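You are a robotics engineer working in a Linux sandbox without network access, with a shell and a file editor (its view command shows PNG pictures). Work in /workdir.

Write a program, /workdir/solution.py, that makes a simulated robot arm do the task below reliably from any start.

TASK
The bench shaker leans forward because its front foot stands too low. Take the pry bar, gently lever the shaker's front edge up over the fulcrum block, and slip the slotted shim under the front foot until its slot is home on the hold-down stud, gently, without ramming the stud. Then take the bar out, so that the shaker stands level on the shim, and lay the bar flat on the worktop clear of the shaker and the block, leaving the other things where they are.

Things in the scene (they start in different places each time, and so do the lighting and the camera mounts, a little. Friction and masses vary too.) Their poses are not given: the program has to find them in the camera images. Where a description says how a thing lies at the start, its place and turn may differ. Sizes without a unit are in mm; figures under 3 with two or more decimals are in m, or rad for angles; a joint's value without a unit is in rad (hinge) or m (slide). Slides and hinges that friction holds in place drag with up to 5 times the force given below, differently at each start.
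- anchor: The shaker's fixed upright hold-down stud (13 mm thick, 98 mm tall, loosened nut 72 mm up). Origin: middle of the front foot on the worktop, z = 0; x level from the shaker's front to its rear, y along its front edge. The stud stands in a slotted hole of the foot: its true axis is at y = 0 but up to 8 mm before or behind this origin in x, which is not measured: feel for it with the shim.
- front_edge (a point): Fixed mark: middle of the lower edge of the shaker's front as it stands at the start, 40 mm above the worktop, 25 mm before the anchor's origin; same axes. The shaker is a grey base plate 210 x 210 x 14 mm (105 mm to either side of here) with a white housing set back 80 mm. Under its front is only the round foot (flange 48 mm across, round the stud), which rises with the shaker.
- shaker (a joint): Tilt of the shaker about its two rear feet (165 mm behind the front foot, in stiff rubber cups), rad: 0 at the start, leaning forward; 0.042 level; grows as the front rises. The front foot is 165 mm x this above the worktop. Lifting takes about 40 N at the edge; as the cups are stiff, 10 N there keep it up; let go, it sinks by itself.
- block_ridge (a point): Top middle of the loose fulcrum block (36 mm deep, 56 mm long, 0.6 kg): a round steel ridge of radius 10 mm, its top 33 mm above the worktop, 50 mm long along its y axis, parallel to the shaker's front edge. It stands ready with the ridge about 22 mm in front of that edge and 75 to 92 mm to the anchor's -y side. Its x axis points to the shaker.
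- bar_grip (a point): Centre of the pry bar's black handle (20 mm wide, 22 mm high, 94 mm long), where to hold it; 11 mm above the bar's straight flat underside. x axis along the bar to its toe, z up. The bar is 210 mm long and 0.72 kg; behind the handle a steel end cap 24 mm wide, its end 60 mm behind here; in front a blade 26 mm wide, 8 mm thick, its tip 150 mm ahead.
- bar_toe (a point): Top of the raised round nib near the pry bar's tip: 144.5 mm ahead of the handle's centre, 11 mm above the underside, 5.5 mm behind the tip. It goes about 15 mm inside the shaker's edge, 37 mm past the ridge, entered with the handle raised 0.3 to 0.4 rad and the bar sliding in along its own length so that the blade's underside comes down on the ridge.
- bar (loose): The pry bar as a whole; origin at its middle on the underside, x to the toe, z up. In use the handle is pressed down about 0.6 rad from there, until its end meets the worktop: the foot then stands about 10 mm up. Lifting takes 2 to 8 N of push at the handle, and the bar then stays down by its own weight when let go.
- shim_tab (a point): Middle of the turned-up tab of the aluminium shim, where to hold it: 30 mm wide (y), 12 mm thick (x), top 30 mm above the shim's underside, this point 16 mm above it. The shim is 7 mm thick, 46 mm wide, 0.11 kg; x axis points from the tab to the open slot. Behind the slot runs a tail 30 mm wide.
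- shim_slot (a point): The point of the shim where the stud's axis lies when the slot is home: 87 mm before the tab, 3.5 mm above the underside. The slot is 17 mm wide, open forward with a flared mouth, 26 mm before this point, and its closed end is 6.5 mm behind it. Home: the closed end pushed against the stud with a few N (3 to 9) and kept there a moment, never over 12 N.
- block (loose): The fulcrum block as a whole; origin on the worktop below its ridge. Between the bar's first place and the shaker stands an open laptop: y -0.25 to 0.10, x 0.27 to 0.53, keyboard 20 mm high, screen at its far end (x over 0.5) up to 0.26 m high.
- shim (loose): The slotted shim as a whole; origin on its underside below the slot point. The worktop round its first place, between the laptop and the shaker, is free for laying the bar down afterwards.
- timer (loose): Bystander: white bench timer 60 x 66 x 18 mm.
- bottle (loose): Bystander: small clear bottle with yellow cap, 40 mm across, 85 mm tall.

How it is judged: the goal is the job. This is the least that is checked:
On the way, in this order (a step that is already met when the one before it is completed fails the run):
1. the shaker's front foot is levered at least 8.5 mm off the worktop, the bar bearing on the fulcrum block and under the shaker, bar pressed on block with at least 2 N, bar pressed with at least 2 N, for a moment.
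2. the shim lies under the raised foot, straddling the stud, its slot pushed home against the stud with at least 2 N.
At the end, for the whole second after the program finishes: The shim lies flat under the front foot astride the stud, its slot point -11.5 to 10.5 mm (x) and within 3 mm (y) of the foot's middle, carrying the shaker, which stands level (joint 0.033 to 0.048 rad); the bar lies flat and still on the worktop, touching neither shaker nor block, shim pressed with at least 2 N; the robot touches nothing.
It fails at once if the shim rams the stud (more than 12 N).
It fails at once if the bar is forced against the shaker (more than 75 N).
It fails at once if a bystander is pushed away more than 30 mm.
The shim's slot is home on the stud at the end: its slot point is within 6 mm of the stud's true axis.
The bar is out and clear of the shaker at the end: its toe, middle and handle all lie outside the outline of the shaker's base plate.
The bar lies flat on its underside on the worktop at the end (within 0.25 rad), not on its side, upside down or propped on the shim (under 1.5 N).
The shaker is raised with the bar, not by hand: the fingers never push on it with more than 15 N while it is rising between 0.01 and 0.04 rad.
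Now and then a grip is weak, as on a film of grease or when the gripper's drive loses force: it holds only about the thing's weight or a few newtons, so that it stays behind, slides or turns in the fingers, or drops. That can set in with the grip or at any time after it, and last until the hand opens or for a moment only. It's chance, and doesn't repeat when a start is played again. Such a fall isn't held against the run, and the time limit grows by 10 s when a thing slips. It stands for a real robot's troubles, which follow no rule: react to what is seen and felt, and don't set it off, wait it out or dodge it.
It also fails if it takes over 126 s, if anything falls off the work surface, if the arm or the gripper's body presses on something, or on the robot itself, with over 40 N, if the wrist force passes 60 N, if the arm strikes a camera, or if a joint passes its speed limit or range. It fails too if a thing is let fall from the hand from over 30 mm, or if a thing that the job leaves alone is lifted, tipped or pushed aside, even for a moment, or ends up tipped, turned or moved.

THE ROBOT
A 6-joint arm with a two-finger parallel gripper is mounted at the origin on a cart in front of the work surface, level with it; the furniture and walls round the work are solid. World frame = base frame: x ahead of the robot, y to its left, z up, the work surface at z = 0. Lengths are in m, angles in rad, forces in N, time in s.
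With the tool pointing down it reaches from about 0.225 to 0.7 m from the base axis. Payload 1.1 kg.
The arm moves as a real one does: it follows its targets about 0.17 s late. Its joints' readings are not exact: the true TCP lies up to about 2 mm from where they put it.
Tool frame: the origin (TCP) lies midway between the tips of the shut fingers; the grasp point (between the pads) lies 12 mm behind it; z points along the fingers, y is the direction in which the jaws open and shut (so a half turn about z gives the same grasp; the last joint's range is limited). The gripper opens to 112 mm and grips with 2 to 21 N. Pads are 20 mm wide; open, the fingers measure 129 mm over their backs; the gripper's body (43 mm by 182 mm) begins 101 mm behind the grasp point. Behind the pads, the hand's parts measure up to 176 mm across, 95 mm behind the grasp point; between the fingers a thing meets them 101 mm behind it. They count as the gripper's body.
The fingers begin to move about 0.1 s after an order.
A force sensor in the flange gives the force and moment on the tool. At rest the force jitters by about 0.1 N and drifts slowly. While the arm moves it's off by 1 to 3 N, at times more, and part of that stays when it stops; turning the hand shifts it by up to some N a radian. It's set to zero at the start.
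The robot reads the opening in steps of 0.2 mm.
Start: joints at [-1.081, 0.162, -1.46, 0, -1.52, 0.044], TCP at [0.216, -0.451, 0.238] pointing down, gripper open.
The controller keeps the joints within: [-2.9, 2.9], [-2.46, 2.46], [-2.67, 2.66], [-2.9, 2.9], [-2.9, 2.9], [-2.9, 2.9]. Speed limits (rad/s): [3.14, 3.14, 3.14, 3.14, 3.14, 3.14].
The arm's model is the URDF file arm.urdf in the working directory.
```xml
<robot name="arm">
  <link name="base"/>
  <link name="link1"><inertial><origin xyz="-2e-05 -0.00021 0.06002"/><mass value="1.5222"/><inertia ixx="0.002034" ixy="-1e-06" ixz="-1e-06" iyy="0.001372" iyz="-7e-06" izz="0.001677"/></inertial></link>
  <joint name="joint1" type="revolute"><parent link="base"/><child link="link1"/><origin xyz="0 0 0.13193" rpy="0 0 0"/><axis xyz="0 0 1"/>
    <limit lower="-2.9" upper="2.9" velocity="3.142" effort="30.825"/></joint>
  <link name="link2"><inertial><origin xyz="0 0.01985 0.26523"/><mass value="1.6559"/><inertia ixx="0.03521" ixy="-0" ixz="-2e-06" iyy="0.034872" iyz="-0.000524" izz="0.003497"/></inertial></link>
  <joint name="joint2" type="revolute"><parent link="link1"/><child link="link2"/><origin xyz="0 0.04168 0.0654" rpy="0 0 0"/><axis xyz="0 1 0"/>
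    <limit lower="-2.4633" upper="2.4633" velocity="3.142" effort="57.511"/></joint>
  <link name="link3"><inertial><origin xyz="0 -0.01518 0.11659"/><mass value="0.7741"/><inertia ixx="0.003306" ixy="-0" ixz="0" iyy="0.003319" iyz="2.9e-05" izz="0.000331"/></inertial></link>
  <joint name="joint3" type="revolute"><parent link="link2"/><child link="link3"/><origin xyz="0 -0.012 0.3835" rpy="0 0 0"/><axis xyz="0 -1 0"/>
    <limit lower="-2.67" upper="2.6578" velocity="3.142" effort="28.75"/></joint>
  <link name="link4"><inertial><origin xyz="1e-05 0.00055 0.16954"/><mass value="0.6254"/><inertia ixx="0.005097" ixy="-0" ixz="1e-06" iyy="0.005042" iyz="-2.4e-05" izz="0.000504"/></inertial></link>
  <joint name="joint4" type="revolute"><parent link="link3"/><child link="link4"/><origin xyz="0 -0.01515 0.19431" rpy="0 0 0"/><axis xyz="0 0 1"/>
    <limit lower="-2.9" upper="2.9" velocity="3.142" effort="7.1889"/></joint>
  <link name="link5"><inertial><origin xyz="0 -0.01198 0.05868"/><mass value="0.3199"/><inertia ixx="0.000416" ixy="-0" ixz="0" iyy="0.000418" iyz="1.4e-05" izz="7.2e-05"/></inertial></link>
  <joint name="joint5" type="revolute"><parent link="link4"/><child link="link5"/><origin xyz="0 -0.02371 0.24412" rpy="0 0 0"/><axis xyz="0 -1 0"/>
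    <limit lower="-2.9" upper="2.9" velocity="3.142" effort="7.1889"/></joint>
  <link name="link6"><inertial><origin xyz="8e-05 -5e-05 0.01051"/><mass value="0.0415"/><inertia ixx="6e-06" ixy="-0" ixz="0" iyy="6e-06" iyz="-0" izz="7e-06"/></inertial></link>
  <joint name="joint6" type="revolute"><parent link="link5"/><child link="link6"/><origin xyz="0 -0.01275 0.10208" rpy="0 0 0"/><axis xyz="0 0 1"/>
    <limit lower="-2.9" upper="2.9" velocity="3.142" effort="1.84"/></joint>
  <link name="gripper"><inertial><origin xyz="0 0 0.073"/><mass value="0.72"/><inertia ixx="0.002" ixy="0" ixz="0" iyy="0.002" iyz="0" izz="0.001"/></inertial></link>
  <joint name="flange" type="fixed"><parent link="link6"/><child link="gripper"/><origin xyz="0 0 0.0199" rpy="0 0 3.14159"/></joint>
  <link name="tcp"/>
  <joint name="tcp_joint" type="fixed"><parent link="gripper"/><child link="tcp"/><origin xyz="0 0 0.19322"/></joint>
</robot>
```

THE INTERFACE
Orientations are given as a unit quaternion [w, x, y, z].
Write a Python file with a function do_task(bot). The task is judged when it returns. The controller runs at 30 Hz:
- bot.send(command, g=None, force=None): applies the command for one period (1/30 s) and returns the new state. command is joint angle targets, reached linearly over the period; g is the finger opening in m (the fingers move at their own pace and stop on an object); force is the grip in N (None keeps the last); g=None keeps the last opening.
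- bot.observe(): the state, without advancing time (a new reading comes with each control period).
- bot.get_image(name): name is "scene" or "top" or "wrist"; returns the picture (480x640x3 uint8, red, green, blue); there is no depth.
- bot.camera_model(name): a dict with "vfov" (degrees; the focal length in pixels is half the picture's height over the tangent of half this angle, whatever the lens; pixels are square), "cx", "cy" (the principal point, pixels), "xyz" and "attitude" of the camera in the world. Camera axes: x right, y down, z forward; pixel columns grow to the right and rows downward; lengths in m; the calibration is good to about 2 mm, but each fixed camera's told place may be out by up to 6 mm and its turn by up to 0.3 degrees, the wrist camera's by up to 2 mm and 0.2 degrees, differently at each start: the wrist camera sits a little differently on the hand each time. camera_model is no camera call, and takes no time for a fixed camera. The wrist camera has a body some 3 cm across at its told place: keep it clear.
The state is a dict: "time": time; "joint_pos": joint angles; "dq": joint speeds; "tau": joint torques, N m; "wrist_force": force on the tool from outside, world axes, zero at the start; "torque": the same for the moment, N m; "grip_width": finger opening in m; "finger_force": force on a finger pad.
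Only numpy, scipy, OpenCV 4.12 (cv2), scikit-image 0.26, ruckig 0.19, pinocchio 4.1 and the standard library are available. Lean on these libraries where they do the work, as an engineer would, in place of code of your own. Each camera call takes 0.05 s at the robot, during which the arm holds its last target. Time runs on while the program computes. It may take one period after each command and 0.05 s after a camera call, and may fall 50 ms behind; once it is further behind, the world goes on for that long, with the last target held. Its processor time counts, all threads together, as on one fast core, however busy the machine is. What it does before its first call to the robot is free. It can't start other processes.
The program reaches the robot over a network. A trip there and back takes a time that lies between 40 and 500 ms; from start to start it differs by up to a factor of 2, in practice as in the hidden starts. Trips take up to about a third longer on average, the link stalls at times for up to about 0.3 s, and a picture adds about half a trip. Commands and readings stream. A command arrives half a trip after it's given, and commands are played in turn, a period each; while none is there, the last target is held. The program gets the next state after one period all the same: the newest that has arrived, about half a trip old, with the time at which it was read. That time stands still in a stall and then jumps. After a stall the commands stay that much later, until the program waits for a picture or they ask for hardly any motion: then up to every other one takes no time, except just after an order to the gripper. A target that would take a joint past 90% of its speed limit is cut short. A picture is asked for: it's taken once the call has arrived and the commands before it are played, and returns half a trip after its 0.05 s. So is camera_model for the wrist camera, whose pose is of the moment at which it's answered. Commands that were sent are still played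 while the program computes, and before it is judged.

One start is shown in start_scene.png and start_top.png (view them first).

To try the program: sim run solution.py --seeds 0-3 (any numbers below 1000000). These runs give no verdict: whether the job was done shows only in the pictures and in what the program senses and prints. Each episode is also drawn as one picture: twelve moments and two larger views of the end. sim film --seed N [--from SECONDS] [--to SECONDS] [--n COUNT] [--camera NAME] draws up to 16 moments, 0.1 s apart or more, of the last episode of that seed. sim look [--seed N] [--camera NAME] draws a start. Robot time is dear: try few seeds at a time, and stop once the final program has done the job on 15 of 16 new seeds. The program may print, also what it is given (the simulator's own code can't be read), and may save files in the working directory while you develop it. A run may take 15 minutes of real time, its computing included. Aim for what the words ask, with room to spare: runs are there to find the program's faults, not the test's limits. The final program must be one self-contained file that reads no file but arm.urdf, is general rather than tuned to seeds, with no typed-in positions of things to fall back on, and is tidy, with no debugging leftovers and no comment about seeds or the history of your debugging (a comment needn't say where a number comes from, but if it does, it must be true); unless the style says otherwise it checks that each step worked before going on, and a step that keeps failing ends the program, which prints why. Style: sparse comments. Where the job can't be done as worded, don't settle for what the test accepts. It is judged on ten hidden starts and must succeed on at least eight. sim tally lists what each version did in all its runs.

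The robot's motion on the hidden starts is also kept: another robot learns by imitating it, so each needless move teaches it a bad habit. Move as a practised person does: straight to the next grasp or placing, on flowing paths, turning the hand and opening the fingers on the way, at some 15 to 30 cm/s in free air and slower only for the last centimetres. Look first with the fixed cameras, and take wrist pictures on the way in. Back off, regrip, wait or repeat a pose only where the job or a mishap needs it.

View /workdir/start_scene.png

View /workdir/start_top.png

```bash
cd /workdir; ls -la; sim --help; cat arm.urdf | head -50; nproc; python3 --version
```

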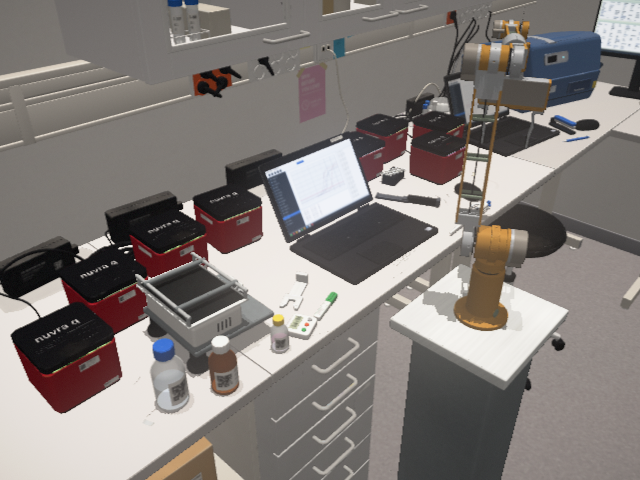

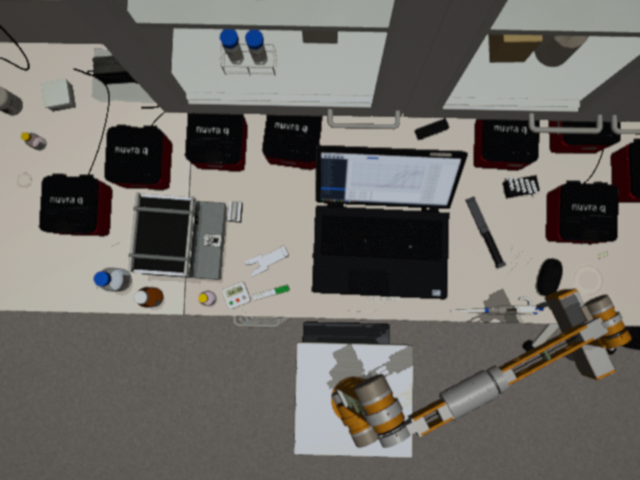

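```text
total 792
drwxr-xr-x  3 agent agent   4096 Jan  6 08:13 .
drwxr-xr-x 23 root  root    4096 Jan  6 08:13 ..
-rw-r--r--  1 agent agent   3012 Jan  1  1970 arm.urdf
drwxr-xr-x  2 agent agent   4096 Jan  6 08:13 pics
-rw-r--r--  1 agent agent 419500 Jan  1  1970 start_scene.png
-rw-r--r--  1 agent agent 368720 Jan  1  1970 start_top.png
usage: sim [-h] {run,look,film,tally} ...

positional arguments:
  {run,look,film,tally}

options:
  -h, --help            show this help message and exit
<robot name="arm">
  <link name="base"/>
  <link name="link1"><inertial><origin xyz="-2e-05 -0.00021 0.06002"/><mass value="1.5222"/><inertia ixx="0.002034" ixy="-1e-06" ixz="-1e-06" iyy="0.001372" iyz="-7e-06" izz="0.001677"/></inertial></link>
  <joint name="joint1" type="revolute"><parent link="base"/><child link="link1"/><origin xyz="0 0 0.13193" rpy="0 0 0"/><axis xyz="0 0 1"/>
    <limit lower="-2.9" upper="2.9" velocity="3.142" effort="30.825"/></joint>
  <link name="link2"><inertial><origin xyz="0 0.01985 0.26523"/><mass value="1.6559"/><inertia ixx="0.03521" ixy="-0" ixz="-2e-06" iyy="0.034872" iyz="-0.000524" izz="0.003497"/></inertial></link>
  <joint name="joint2" type="revolute"><parent link="link1"/><child link="link2"/><origin xyz="0 0.04168 0.0654" rpy="0 0 0"/><axis xyz="0 1 0"/>
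    <limit lower="-2.4633" upper="2.4633" velocity="3.142" effort="57.511"/></joint>
  <link name="link3"><inertial><origin xyz="0 -0.01518 0.11659"/><mass value="0.7741"/><inertia ixx="0.003306" ixy="-0" ixz="0" iyy="0.003319" iyz="2.9e-05" izz="0.000331"/></inertial></link>
  <joint name="joint3" type="revolute"><parent link="link2"/><child link="link3"/><origin xyz="0 -0.012 0.3835" rpy="0 0 0"/><axis xyz="0 -1 0"/>
    <limit lower="-2.67" upper="2.6578" velocity="3.142" effort="28.75"/></joint>
  <link name="link4"><inertial><origin xyz="1e-05 0.00055 0.16954"/><mass value="0.6254"/><inertia ixx="0.005097" ixy="-0" ixz="1e-06" iyy="0.005042" iyz="-2.4e-05" izz="0.000504"/></inertial></link>
  <joint name="joint4" type="revolute"><parent link="link3"/><child link="link4"/><origin xyz="0 -0.01515 0.19431" rpy="0 0 0"/><axis xyz="0 0 1"/>
    <limit lower="-2.9" upper="2.9" velocity="3.142" effort="7.1889"/></joint>
  <link name="link5"><inertial><origin xyz="0 -0.01198 0.05868"/><mass value="0.3199"/><inertia ixx="0.000416" ixy="-0" ixz="0" iyy="0.000418" iyz="1.4e-05" izz="7.2e-05"/></inertial></link>
  <joint name="joint5" type="revolute"><parent link="link4"/><child link="link5"/><origin xyz="0 -0.02371 0.24412" rpy="0 0 0"/><axis xyz="0 -1 0"/>
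    <limit lower="-2.9" upper="2.9" velocity="3.142" effort="7.1889"/></joint>
  <link name="link6"><inertial><origin xyz="8e-05 -5e-05 0.01051"/><mass value="0.0415"/><inertia ixx="6e-06" ixy="-0" ixz="0" iyy="6e-06" iyz="-0" izz="7e-06"/></inertial></link>
  <joint name="joint6" type="revolute"><parent link="link5"/><child link="link6"/><origin xyz="0 -0.01275 0.10208" rpy="0 0 0"/><axis xyz="0 0 1"/>
    <limit lower="-2.9" upper="2.9" velocity="3.142" effort="1.84"/></joint>
  <link name="gripper"><inertial><origin xyz="0 0 0.073"/><mass value="0.72"/><inertia ixx="0.002" ixy="0" ixz="0" iyy="0.002" iyz="0" izz="0.001"/></inertial></link>
  <joint name="flange" type="fixed"><parent link="link6"/><child link="gripper"/><origin xyz="0 0 0.0199" rpy="0 0 3.14159"/></joint>
  <link name="tcp"/>
  <joint name="tcp_joint" type="fixed"><parent link="gripper"/><child link="tcp"/><origin xyz="0 0 0.19322"/></joint>
</robot>4
Python 3.13.15
```

```bash
cd /workdir; ls pics; for c in run look film tally; do sim $c --help; done; for s in 0 1 2 3; do sim look --seed $s; done; sim look --seed 0 --camera wrist; ls pics; python3 -c "import matplotlib; print(matplotlib.__version__)"; pip list 2>/dev/null
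```

```text
usage: sim run [-h] [--seeds SEEDS] [--film] program

positional arguments:
  program

options:
  -h, --help     show this help message and exit
  --seeds SEEDS
  --film
usage: sim look [-h] [--seed SEED] [--camera CAMERA]

options:
  -h, --help       show this help message and exit
  --seed SEED
  --camera CAMERA
usage: sim film [-h] [--seed SEED] [--from START] [--to STOP] [--n N]
                [--camera CAMERA]

options:
  -h, --help       show this help message and exit
  --seed SEED
  --from START
  --to STOP
  --n N
  --camera CAMERA
usage: sim tally [-h] [program]

positional arguments:
  program

options:
  -h, --help  show this help message and exit
picture: /workdir/pics/look_1.png
picture: /workdir/pics/look_2.png
picture: /workdir/pics/look_3.png
picture: /workdir/pics/look_4.png
picture: /workdir/pics/look_5.png
look_1.png
look_2.png
look_3.png
look_4.png
look_5.png
Traceback (most recent call last):
  File "<string>", line 1, in <module>
    import matplotlib; print(matplotlib.__version__)
    ^^^^^^^^^^^^^^^^^
ModuleNotFoundError: No module named 'matplotlib'
```

View /workdir/pics/look_1.png

View /workdir/pics/look_2.png

View /workdir/pics/look_5.png

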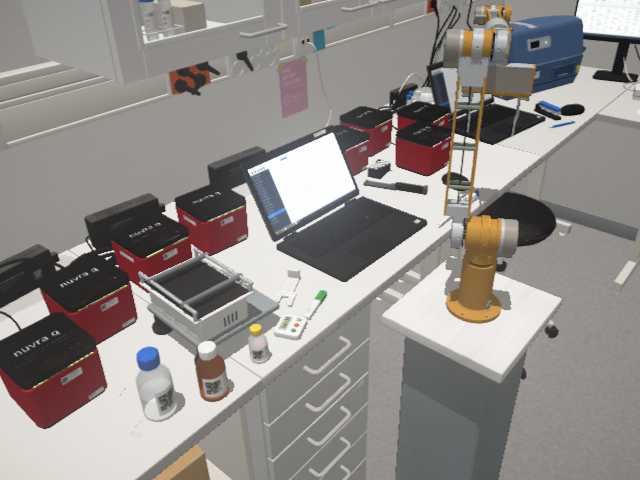

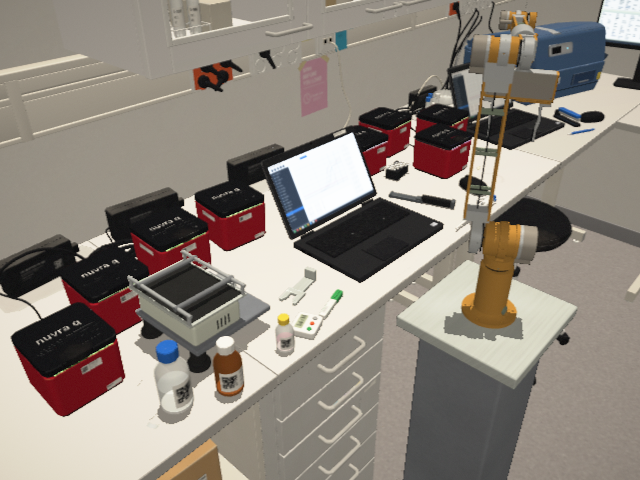

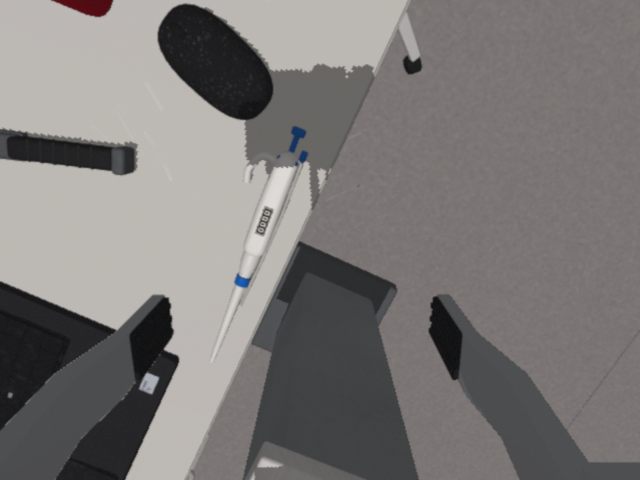

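```bash
cd /workdir; mkdir -p dev data; cat > dev/grab.py <<'E'
import numpy as np, pickle, time, os
def do_task(bot):
    d={}
    s=bot.observe(); print(s)
    for n in ['top','scene','wrist']:
        d[n]=bot.get_image(n); d[n+'_m']=bot.camera_model(n); print(n,d[n+'_m'],bot.observe()['time'])
    d['s']=bot.observe()
    k=len([f for f in os.listdir('data') if f.startswith('g')])
    pickle.dump(d,open('data/g%d_%d.pkl'%(k,os.getpid()),'wb'))
E
time sim run dev/grab.py --seeds 0-7; ls data pics
```

```text
seed 0: ran (2.82 s)
  peaks (forces smoothed over 0.04 s; joint_speed as a share of its limit): {'wrist_N': 0.01, 'joint_speed': 0.0}
  printed:
    {'time': 0.0, 'joint_pos': array([-1.08135205,  0.16149856, -1.46651093,  0.00290796, -1.51721376,
            0.04371965]), 'dq': array([ 0.0009146 , -0.00085396, -0.00164483, -0.00078273, -0.00159189,
            0.00024129]), 'tau': array([ 1.71484818e-02, -1.18932769e+01,  7.71394758e+00, -4.61529960e-01,
           -2.28206080e-02,  8.38914683e-03]), 'wrist_force': array([0., 0., 0.]), 'torque': array([-5.46733843e-05, -7.69271984e-04,  4.65340623e-04]), 'finger_force': 0.0, 'grip_width': 0.111607}
    top {'vfov': 44.24238821300861, 'cx': 323.5408957474177, 'cy': 240.65699255366218, 'xyz': array([0.27681705, 0.09259066, 1.61304057]), 'attitude': array([-0.03507354,  0.70717947, -0.70524198,  0.03606667])} 0.2667
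    scene {'vfov': 45.56315915562521, 'cx': 322.90997451255004, 'cy': 239.6754048901602, 'xyz': array([-0.43242704,  1.01218279,  0.85086353]), 'attitude': array([ 0.17538507, -0.29647814,  0.8243664 , -0.44917794])} 0.6833
    wrist {'vfov': 58.31614771720537, 'cx': 323.9062415700285, 'cy': 244.7628510021193, 'xyz': array([ 0.23804285, -0.52644324,  0.40908027]), 'attitude': array([-0.02933085, -0.21891233,  0.96591404,  0.13500801])} 1.4
seed 1: ran (2.72 s)
  peaks (forces smoothed over 0.04 s; joint_speed as a share of its limit): {'wrist_N': 0.01, 'joint_speed': 0.0}
  printed:
    {'time': 0.0, 'joint_pos': array([-1.08133946,  0.16151009, -1.46652849,  0.00289543, -1.5172102 ,
            0.04375295]), 'dq': array([-2.71396369e-04, -1.79170659e-05, -1.39187417e-03, -1.40314971e-04,
            1.70837787e-03,  1.73774579e-03]), 'tau': array([ 2.16989603e-02, -1.19207936e+01,  7.72433335e+00, -4.58413660e-01,
            3.67617763e-04,  1.95365746e-02]), 'wrist_force': array([0., 0., 0.]), 'torque': array([0.0089163 , 0.00594386, 0.00335976]), 'finger_force': 0.0, 'grip_width': 0.111607}
    top {'vfov': 44.24238821300861, 'cx': 323.5408957474177, 'cy': 240.65699255366218, 'xyz': array([0.27659328, 0.08190007, 1.60855682]), 'attitude': array([ 0.02678385, -0.69975074,  0.71326519, -0.02973689])} 0.2667
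    scene {'vfov': 45.56315915562521, 'cx': 322.90997451255004, 'cy': 239.6754048901602, 'xyz': array([-0.41625594,  1.03056763,  0.85353267]), 'attitude': array([ 0.17626059, -0.31552036,  0.81727976, -0.44881276])} 0.6333
    wrist {'vfov': 58.31614771720537, 'cx': 323.9062415700285, 'cy': 244.7628510021193, 'xyz': array([ 0.23804102, -0.52644375,  0.40907639]), 'attitude': array([-0.02933095, -0.2189114 ,  0.96591421,  0.13500827])} 1.2833
seed 2: ran (2.58 s)
  peaks (forces smoothed over 0.04 s; joint_speed as a share of its limit): {'wrist_N': 0.01, 'joint_speed': 0.0}
  printed:
    {'time': 0.0, 'joint_pos': array([-1.08132251,  0.16151052, -1.46652039,  0.00290679, -1.5172239 ,
            0.04376305]), 'dq': array([-0.00048527, -0.00108871,  0.0011633 ,  0.00054986,  0.00087736,
           -0.0010198 ]), 'tau': array([  0.01722387, -11.93929069,   7.71312753,  -0.46194828,
            -0.02091654,  -0.01512007]), 'wrist_force': array([0., 0., 0.]), 'torque': array([-0.00013688,  0.00129534,  0.00097681]), 'finger_force': 0.0, 'grip_width': 0.111607}
    top {'vfov': 44.24238821300861, 'cx': 323.5408957474177, 'cy': 240.65699255366218, 'xyz': array([0.2628652 , 0.0743755 , 1.63742579]), 'attitude': array([ 0.03622651, -0.69571641,  0.71663002, -0.03328256])} 0.2417
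    scene {'vfov': 45.56315915562521, 'cx': 322.90997451255004, 'cy': 239.6754048901602, 'xyz': array([-0.437092  ,  1.01188282,  0.8594557 ]), 'attitude': array([ 0.17166763, -0.31440942,  0.81863111, -0.44890985])} 0.5917
    wrist {'vfov': 58.31614771720537, 'cx': 323.9062415700285, 'cy': 244.7628510021193, 'xyz': array([ 0.23803906, -0.52645041,  0.40907301]), 'attitude': array([-0.02933141, -0.21891056,  0.96591446,  0.13500771])} 1.175
seed 3: ran (2.94 s)
  peaks (forces smoothed over 0.04 s; joint_speed as a share of its limit): {'wrist_N': 0.01, 'joint_speed': 0.0}
  printed:
    {'time': 0.0, 'joint_pos': array([-1.08133472,  0.16150826, -1.46653296,  0.00290536, -1.51719326,
            0.04374632]), 'dq': array([-0.00076771,  0.00053666,  0.00026036,  0.00089126, -0.00050066,
           -0.00061705]), 'tau': array([-3.39130088e-04, -1.19703676e+01,  7.70840009e+00, -4.38406186e-01,
           -1.10143705e-02, -3.01374978e-03]), 'wrist_force': array([0., 0., 0.]), 'torque': array([-0.00701931,  0.00109942,  0.005351  ]), 'finger_force': 0.0, 'grip_width': 0.111607}
    top {'vfov': 44.24238821300861, 'cx': 323.5408957474177, 'cy': 240.65699255366218, 'xyz': array([0.27811551, 0.07394938, 1.63234269]), 'attitude': array([ 0.03123358, -0.70198669,  0.71088375, -0.02972284])} 0.3167
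    scene {'vfov': 45.56315915562521, 'cx': 322.90997451255004, 'cy': 239.6754048901602, 'xyz': array([-0.42753902,  1.02355895,  0.8637197 ]), 'attitude': array([ 0.16849325, -0.32457495,  0.81317103, -0.45278472])} 0.8
    wrist {'vfov': 58.31614771720537, 'cx': 323.9062415700285, 'cy': 244.7628510021193, 'xyz': array([ 0.23804073, -0.52644567,  0.40907788]), 'attitude': array([-0.02933152, -0.21891077,  0.96591439,  0.13500788])} 1.5083
seed 4: ran (2.99 s)
  peaks (forces smoothed over 0.04 s; joint_speed as a share of its limit): {'wrist_N': 0.01, 'joint_speed': 0.0}
  printed:
    {'time': 0.0, 'joint_pos': array([-1.08133649,  0.16151062, -1.46652394,  0.00291545, -1.51720758,
            0.04374546]), 'dq': array([-1.30466323e-04,  8.58768407e-05, -4.15151556e-04, -8.34481782e-04,
           -9.53430857e-04,  6.49249806e-04]), 'tau': array([ 1.35643142e-02, -1.19555721e+01,  7.70830610e+00, -4.53626785e-01,
           -3.96828898e-02, -1.14874817e-02]), 'wrist_force': array([0., 0., 0.]), 'torque': array([ 0.00124517, -0.00232888,  0.01089803]), 'finger_force': 0.0, 'grip_width': 0.111607}
    top {'vfov': 44.24238821300861, 'cx': 323.5408957474177, 'cy': 240.65699255366218, 'xyz': array([0.27878335, 0.08010679, 1.60515456]), 'attitude': array([ 0.03408076, -0.69456143,  0.71761458, -0.03810821])} 0.3333
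    scene {'vfov': 45.56315915562521, 'cx': 322.90997451255004, 'cy': 239.6754048901602, 'xyz': array([-0.42105086,  1.0343686 ,  0.87518761]), 'attitude': array([ 0.16825715, -0.31533638,  0.81943886, -0.4480764 ])} 0.7917
    wrist {'vfov': 58.31614771720537, 'cx': 323.9062415700285, 'cy': 244.7628510021193, 'xyz': array([ 0.23804153, -0.5264417 ,  0.40907625]), 'attitude': array([-0.0293311 , -0.21891261,  0.96591399,  0.13500783])} 1.5667
seed 5: ran (3.42 s)
  peaks (forces smoothed over 0.04 s; joint_speed as a share of its limit): {'wrist_N': 0.01, 'joint_speed': 0.0}
  printed:
    {'time': 0.0, 'joint_pos': array([-1.08133377,  0.16149727, -1.46652722,  0.00288616, -1.51720518,
            0.04372964]), 'dq': array([ 0.00052301,  0.00148978, -0.00076346, -0.00159968,  0.00036673,
            0.00021432]), 'tau': array([ 1.56399443e-02, -1.19940316e+01,  7.68728812e+00, -4.43955032e-01,
           -4.53149152e-02,  9.76489887e-03]), 'wrist_force': array([0., 0., 0.]), 'torque': array([-0.01048816, -0.0036888 , -0.00089479]), 'finger_force': 0.0, 'grip_width': 0.111607}
    top {'vfov': 44.24238821300861, 'cx': 323.5408957474177, 'cy': 240.65699255366218, 'xyz': array([0.25320247, 0.08029132, 1.63516276]), 'attitude': array([ 0.03708871, -0.69908161,  0.71302745, -0.03874506])} 0.3833
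    scene {'vfov': 45.56315915562521, 'cx': 322.90997451255004, 'cy': 239.6754048901602, 'xyz': array([-0.42552429,  1.03984257,  0.85213051]), 'attitude': array([ 0.18144921, -0.3109717 ,  0.81292514, -0.45773955])} 0.9667
    wrist {'vfov': 58.31614771720537, 'cx': 323.9062415700285, 'cy': 244.7628510021193, 'xyz': array([ 0.23804131, -0.52644965,  0.40907518]), 'attitude': array([-0.02933057, -0.2189125 ,  0.965914  ,  0.13500804])} 1.9083
seed 6: ran (2.68 s)
  peaks (forces smoothed over 0.04 s; joint_speed as a share of its limit): {'wrist_N': 0.01, 'joint_speed': 0.0}
  printed:
    {'time': 0.0, 'joint_pos': array([-1.08135318,  0.16149521, -1.46652767,  0.00289996, -1.51722808,
            0.04376088]), 'dq': array([-0.00087018,  0.00115842,  0.00019902, -0.0009699 , -0.0007113 ,
            0.0007772 ]), 'tau': array([ 7.03917082e-03, -1.19577869e+01,  7.71173914e+00, -4.33962040e-01,
           -8.33983503e-04,  9.37874275e-03]), 'wrist_force': array([0., 0., 0.]), 'torque': array([ 0.00129725, -0.00701885,  0.00483975]), 'finger_force': 0.0, 'grip_width': 0.111607}
    top {'vfov': 44.24238821300861, 'cx': 323.5408957474177, 'cy': 240.65699255366218, 'xyz': array([0.26098253, 0.06156767, 1.6360609 ]), 'attitude': array([-0.03477212,  0.7146348 , -0.69785149,  0.03303485])} 0.2583
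    scene {'vfov': 45.56315915562521, 'cx': 322.90997451255004, 'cy': 239.6754048901602, 'xyz': array([-0.41470077,  1.04005546,  0.8762128 ]), 'attitude': array([ 0.17753289, -0.3020274 ,  0.82135104, -0.45015996])} 0.6083
    wrist {'vfov': 58.31614771720537, 'cx': 323.9062415700285, 'cy': 244.7628510021193, 'xyz': array([ 0.23804116, -0.52644378,  0.40907677]), 'attitude': array([-0.02933095, -0.2189114 ,  0.96591421,  0.13500827])} 1.2833
seed 7: ran (3.02 s)
  peaks (forces smoothed over 0.04 s; joint_speed as a share of its limit): {'wrist_N': 0.01, 'joint_speed': 0.0}
  printed:
    {'time': 0.0, 'joint_pos': array([-1.08134856,  0.16151105, -1.46653036,  0.00288132, -1.51720748,
            0.04373372]), 'dq': array([-6.26927670e-04, -2.55461191e-04,  1.63290580e-04,  8.55186709e-05,
            1.26025807e-03, -7.50082207e-04]), 'tau': array([  0.01301944, -11.93412816,   7.69473086,  -0.41395001,
            -0.0369954 ,  -0.02918686]), 'wrist_force': array([0., 0., 0.]), 'torque': array([ 0.00827118, -0.00288298, -0.00763682]), 'finger_force': 0.0, 'grip_width': 0.111607}
    top {'vfov': 44.24238821300861, 'cx': 323.5408957474177, 'cy': 240.65699255366218, 'xyz': array([0.27791325, 0.09082569, 1.60527799]), 'attitude': array([ 0.02289422, -0.70114878,  0.71160944, -0.03844781])} 0.3167
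    scene {'vfov': 45.56315915562521, 'cx': 322.90997451255004, 'cy': 239.6754048901602, 'xyz': array([-0.44635743,  1.01885119,  0.84781723]), 'attitude': array([ 0.18142516, -0.30919441,  0.81296999, -0.45887201])} 0.8083
    wrist {'vfov': 58.31614771720537, 'cx': 323.9062415700285, 'cy': 244.7628510021193, 'xyz': array([ 0.23803962, -0.52644138,  0.40907285]), 'attitude': array([-0.02933103, -0.21891104,  0.96591434,  0.13500793])} 1.5833
8 run
data:
g0_992.pkl
g1_993.pkl
g2_996.pkl
g3_994.pkl
g4_1027.pkl
g5_1024.pkl
g6_1030.pkl
g7_1033.pkl

pics:
look_1.png
look_2.png
look_3.png
look_4.png
look_5.png

real	0m10.657s
user	0m0.021s
sys	0m0.004s
```

```bash
cd /workdir; cat > dev/u.py <<'E'
import numpy as np, cv2, pickle, glob
from scipy.spatial.transform import Rotation as Rot
def cam(m):
    q=m['attitude']; R=Rot.from_quat([q[1],q[2],q[3],q[0]]).as_matrix()
    f=240/np.tan(np.radians(m['vfov'])/2)
    return R,np.array(m['xyz']),f,m['cx'],m['cy']
def proj(m,P):
    R,t,f,cx,cy=cam(m); p=(np.asarray(P)-t)@R
    return np.stack([cx+f*p[...,0]/p[...,2],cy+f*p[...,1]/p[...,2]],-1)
def ortho(img,m,x0,x1,y0,y1,z=0,res=0.001):
    xs=np.arange(x1,x0,-res); ys=np.arange(y1,y0,-res)
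    X,Y=np.meshgrid(xs,ys,indexing='ij')
    uv=proj(m,np.stack([X,Y,X*0+z],-1)).astype(np.float32)
    return cv2.remap(img,uv[...,0],uv[...,1],cv2.INTER_CUBIC)
def save(n,im): cv2.imwrite(n,im[...,::-1])
def G(): return [pickle.load(open(f,'rb')) for f in sorted(glob.glob('/workdir/data/g*.pkl'))]
E
cat > dev/v1.py <<'E'
from u import *
g=G()
t=[ortho(d['top'],d['top_m'],0.2,0.6,0.05,0.65,0,0.001) for d in g]
save('/workdir/pics/a.png',np.vstack([np.hstack(t[i:i+3]) for i in (0,3)]+[np.hstack(t[5:8])]))
t=[ortho(d['top'],d['top_m'],0.2,0.6,-0.55,-0.15,0,0.001) for d in g]
save('/workdir/pics/b.png',np.vstack([np.hstack(t[i:i+4]) for i in (0,4)]))
E
cd dev; python3 v1.py
```

View /workdir/pics/a.png

View /workdir/pics/b.png

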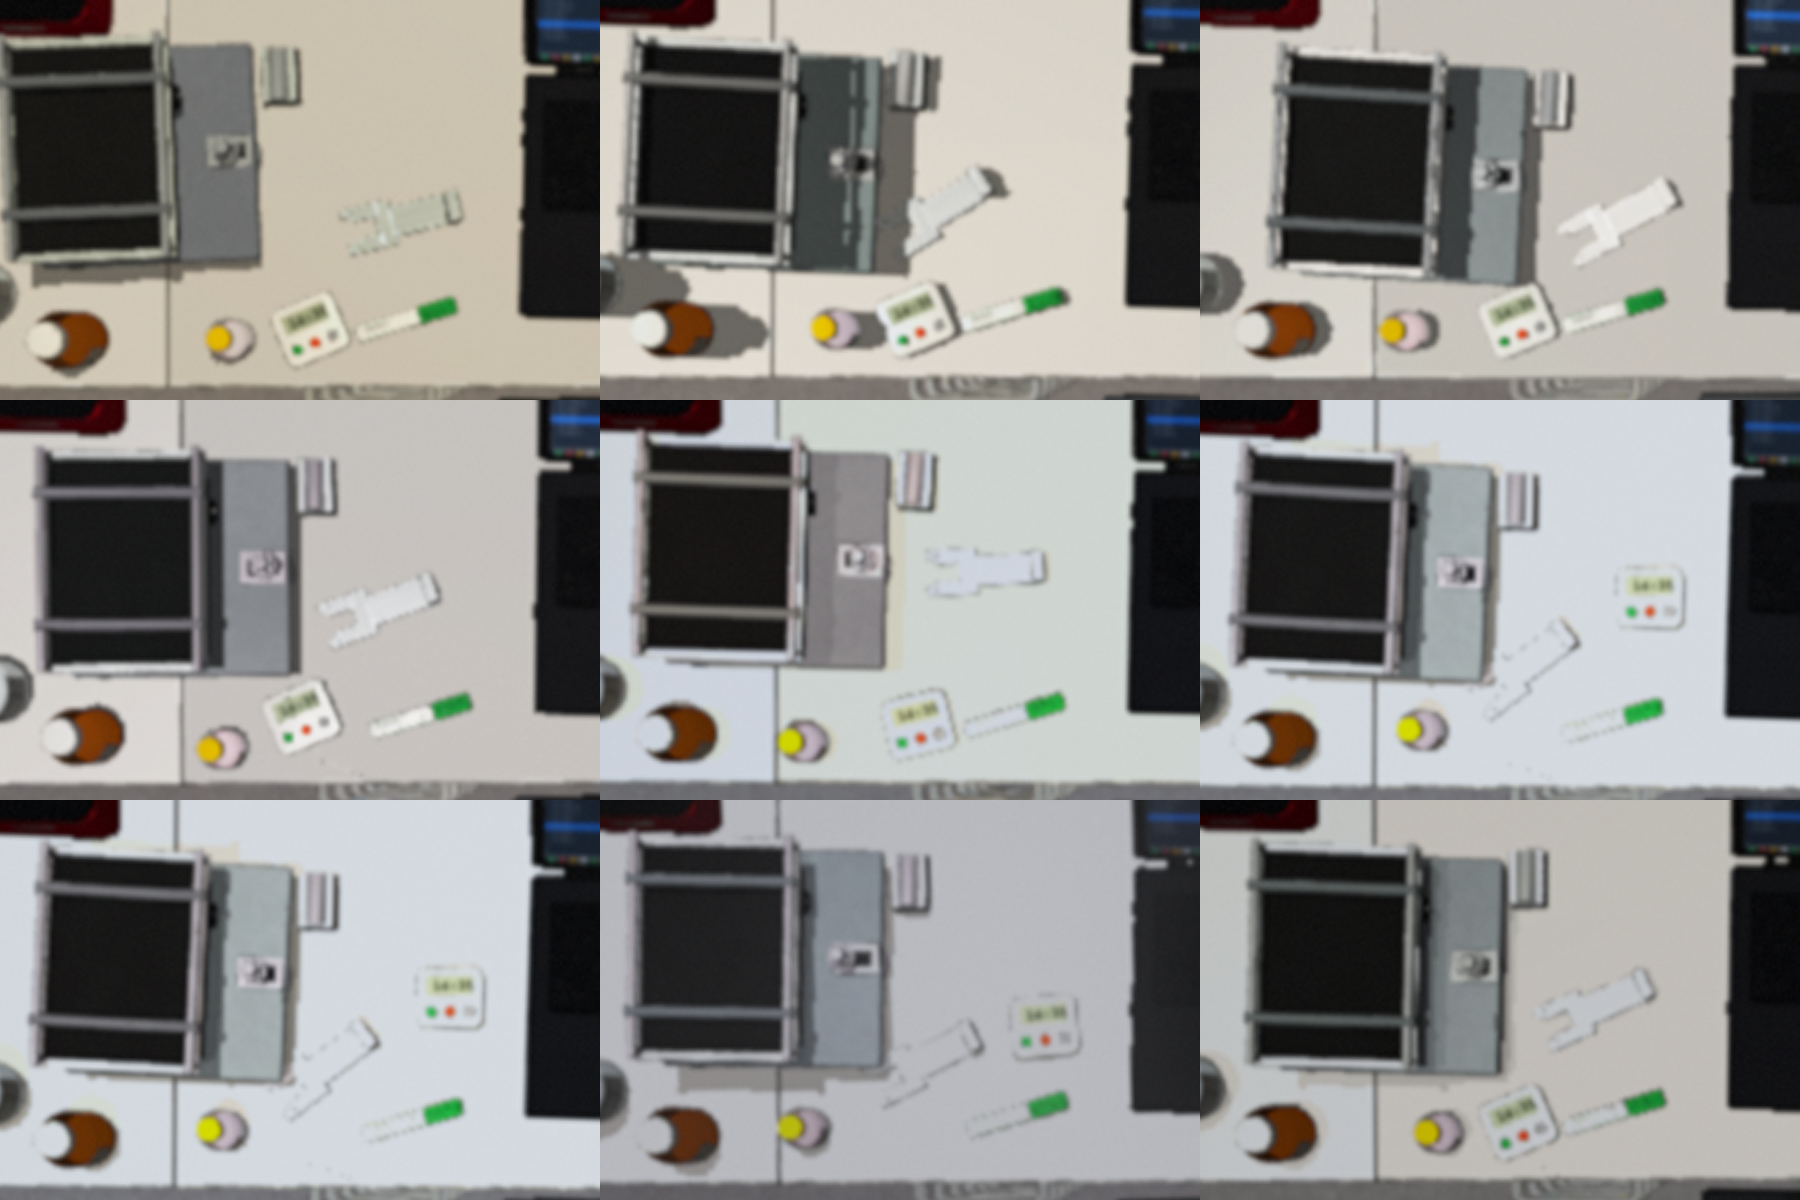

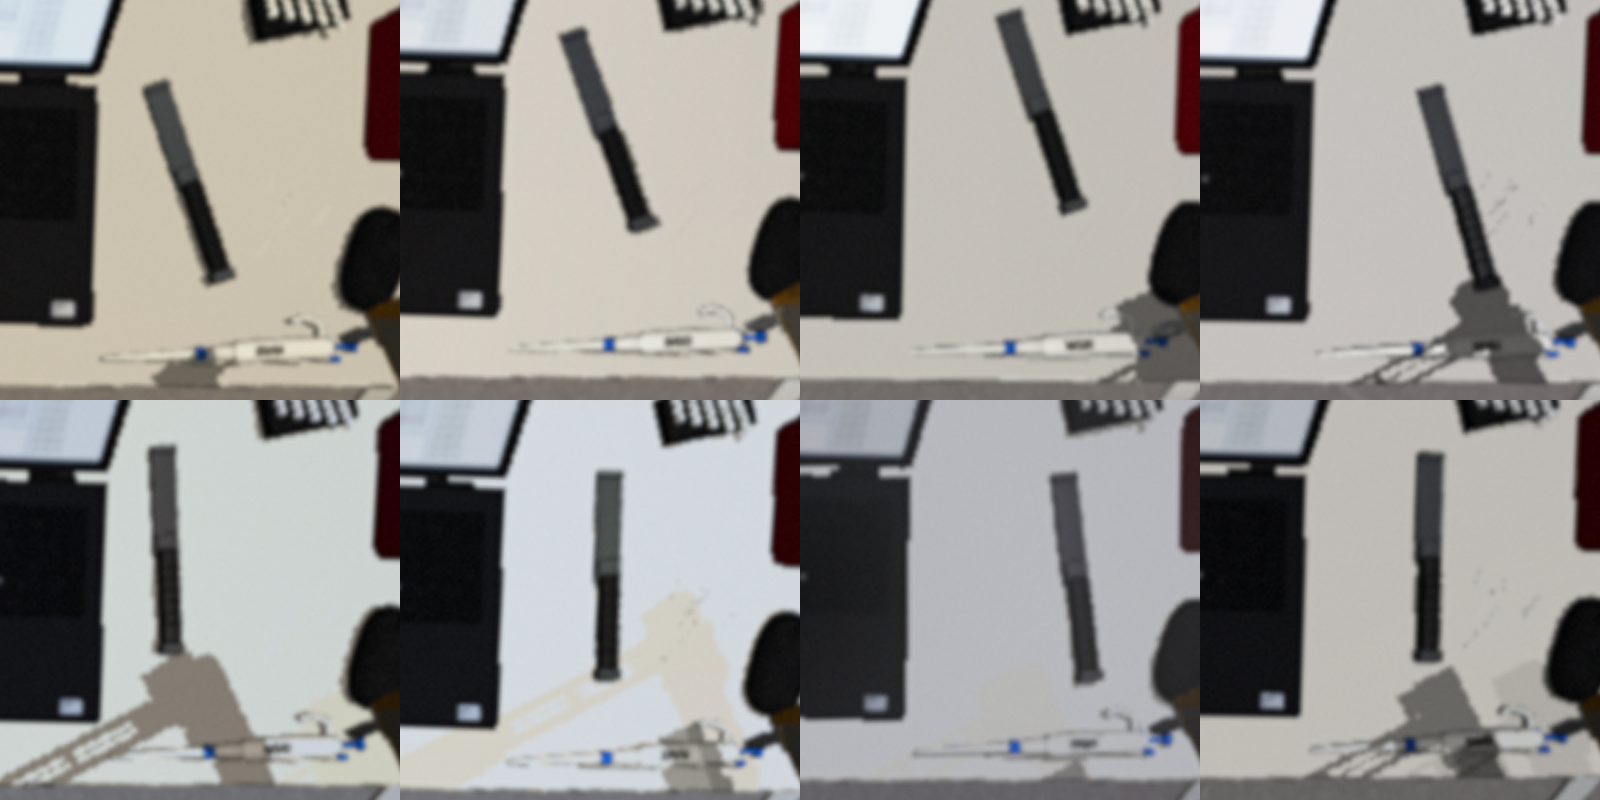

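```bash
cd /workdir/dev; cat > v2.py <<'E'
from u import *
import pinocchio as pin
g=G(); d=g[1]
save('/workdir/pics/a.png',np.vstack([cv2.resize(d[k],None,fx=2,fy=2,interpolation=cv2.INTER_CUBIC) for k in('top','scene')]))
m=pin.buildModelFromUrdf('../arm.urdf'); D=m.createData()
for d in g[:3]:
    pin.framesForwardKinematics(m,D,d['s']['joint_pos']); T=D.oMf[m.getFrameId('tcp')]
    R,t,*_=cam(d['wrist_m'])
    print(T.homogeneous.round(4)); print((T.rotation.T@R).round(5),(T.rotation.T@(t-T.translation)).round(5))
E
python3 v2.py
```

View /workdir/pics/a.png

```text
[[ 4.310e-01 -9.024e-01  9.000e-04  2.157e-01]
 [-9.024e-01 -4.309e-01  4.500e-03 -4.496e-01]
 [-3.700e-03 -2.700e-03 -1.000e+00  2.355e-01]
 [ 0.000e+00  0.000e+00  0.000e+00  1.000e+00]]
[[-1.4000e-04 -9.6284e-01 -2.7007e-01]
 [ 1.0000e+00 -2.2000e-04  2.4000e-04]
 [-2.9000e-04 -2.7007e-01  9.6284e-01]] [ 0.07832  0.01247 -0.17393]
[[ 4.310e-01 -9.024e-01  9.000e-04  2.157e-01]
 [-9.024e-01 -4.309e-01  4.600e-03 -4.496e-01]
 [-3.800e-03 -2.700e-03 -1.000e+00  2.355e-01]
 [ 0.000e+00  0.000e+00  0.000e+00  1.000e+00]]
[[-1.4000e-04 -9.6285e-01 -2.7004e-01]
 [ 1.0000e+00 -2.1000e-04  2.4000e-04]
 [-2.9000e-04 -2.7004e-01  9.6285e-01]] [ 0.07832  0.01247 -0.17393]
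[[ 4.309e-01 -9.024e-01  9.000e-04  2.157e-01]
 [-9.024e-01 -4.309e-01  4.600e-03 -4.496e-01]
 [-3.700e-03 -2.700e-03 -1.000e+00  2.355e-01]
 [ 0.000e+00  0.000e+00  0.000e+00  1.000e+00]]
[[-1.3000e-04 -9.6285e-01 -2.7005e-01]
 [ 1.0000e+00 -2.1000e-04  2.5000e-04]
 [-3.0000e-04 -2.7005e-01  9.6285e-01]] [ 0.07832  0.01247 -0.17394]
```

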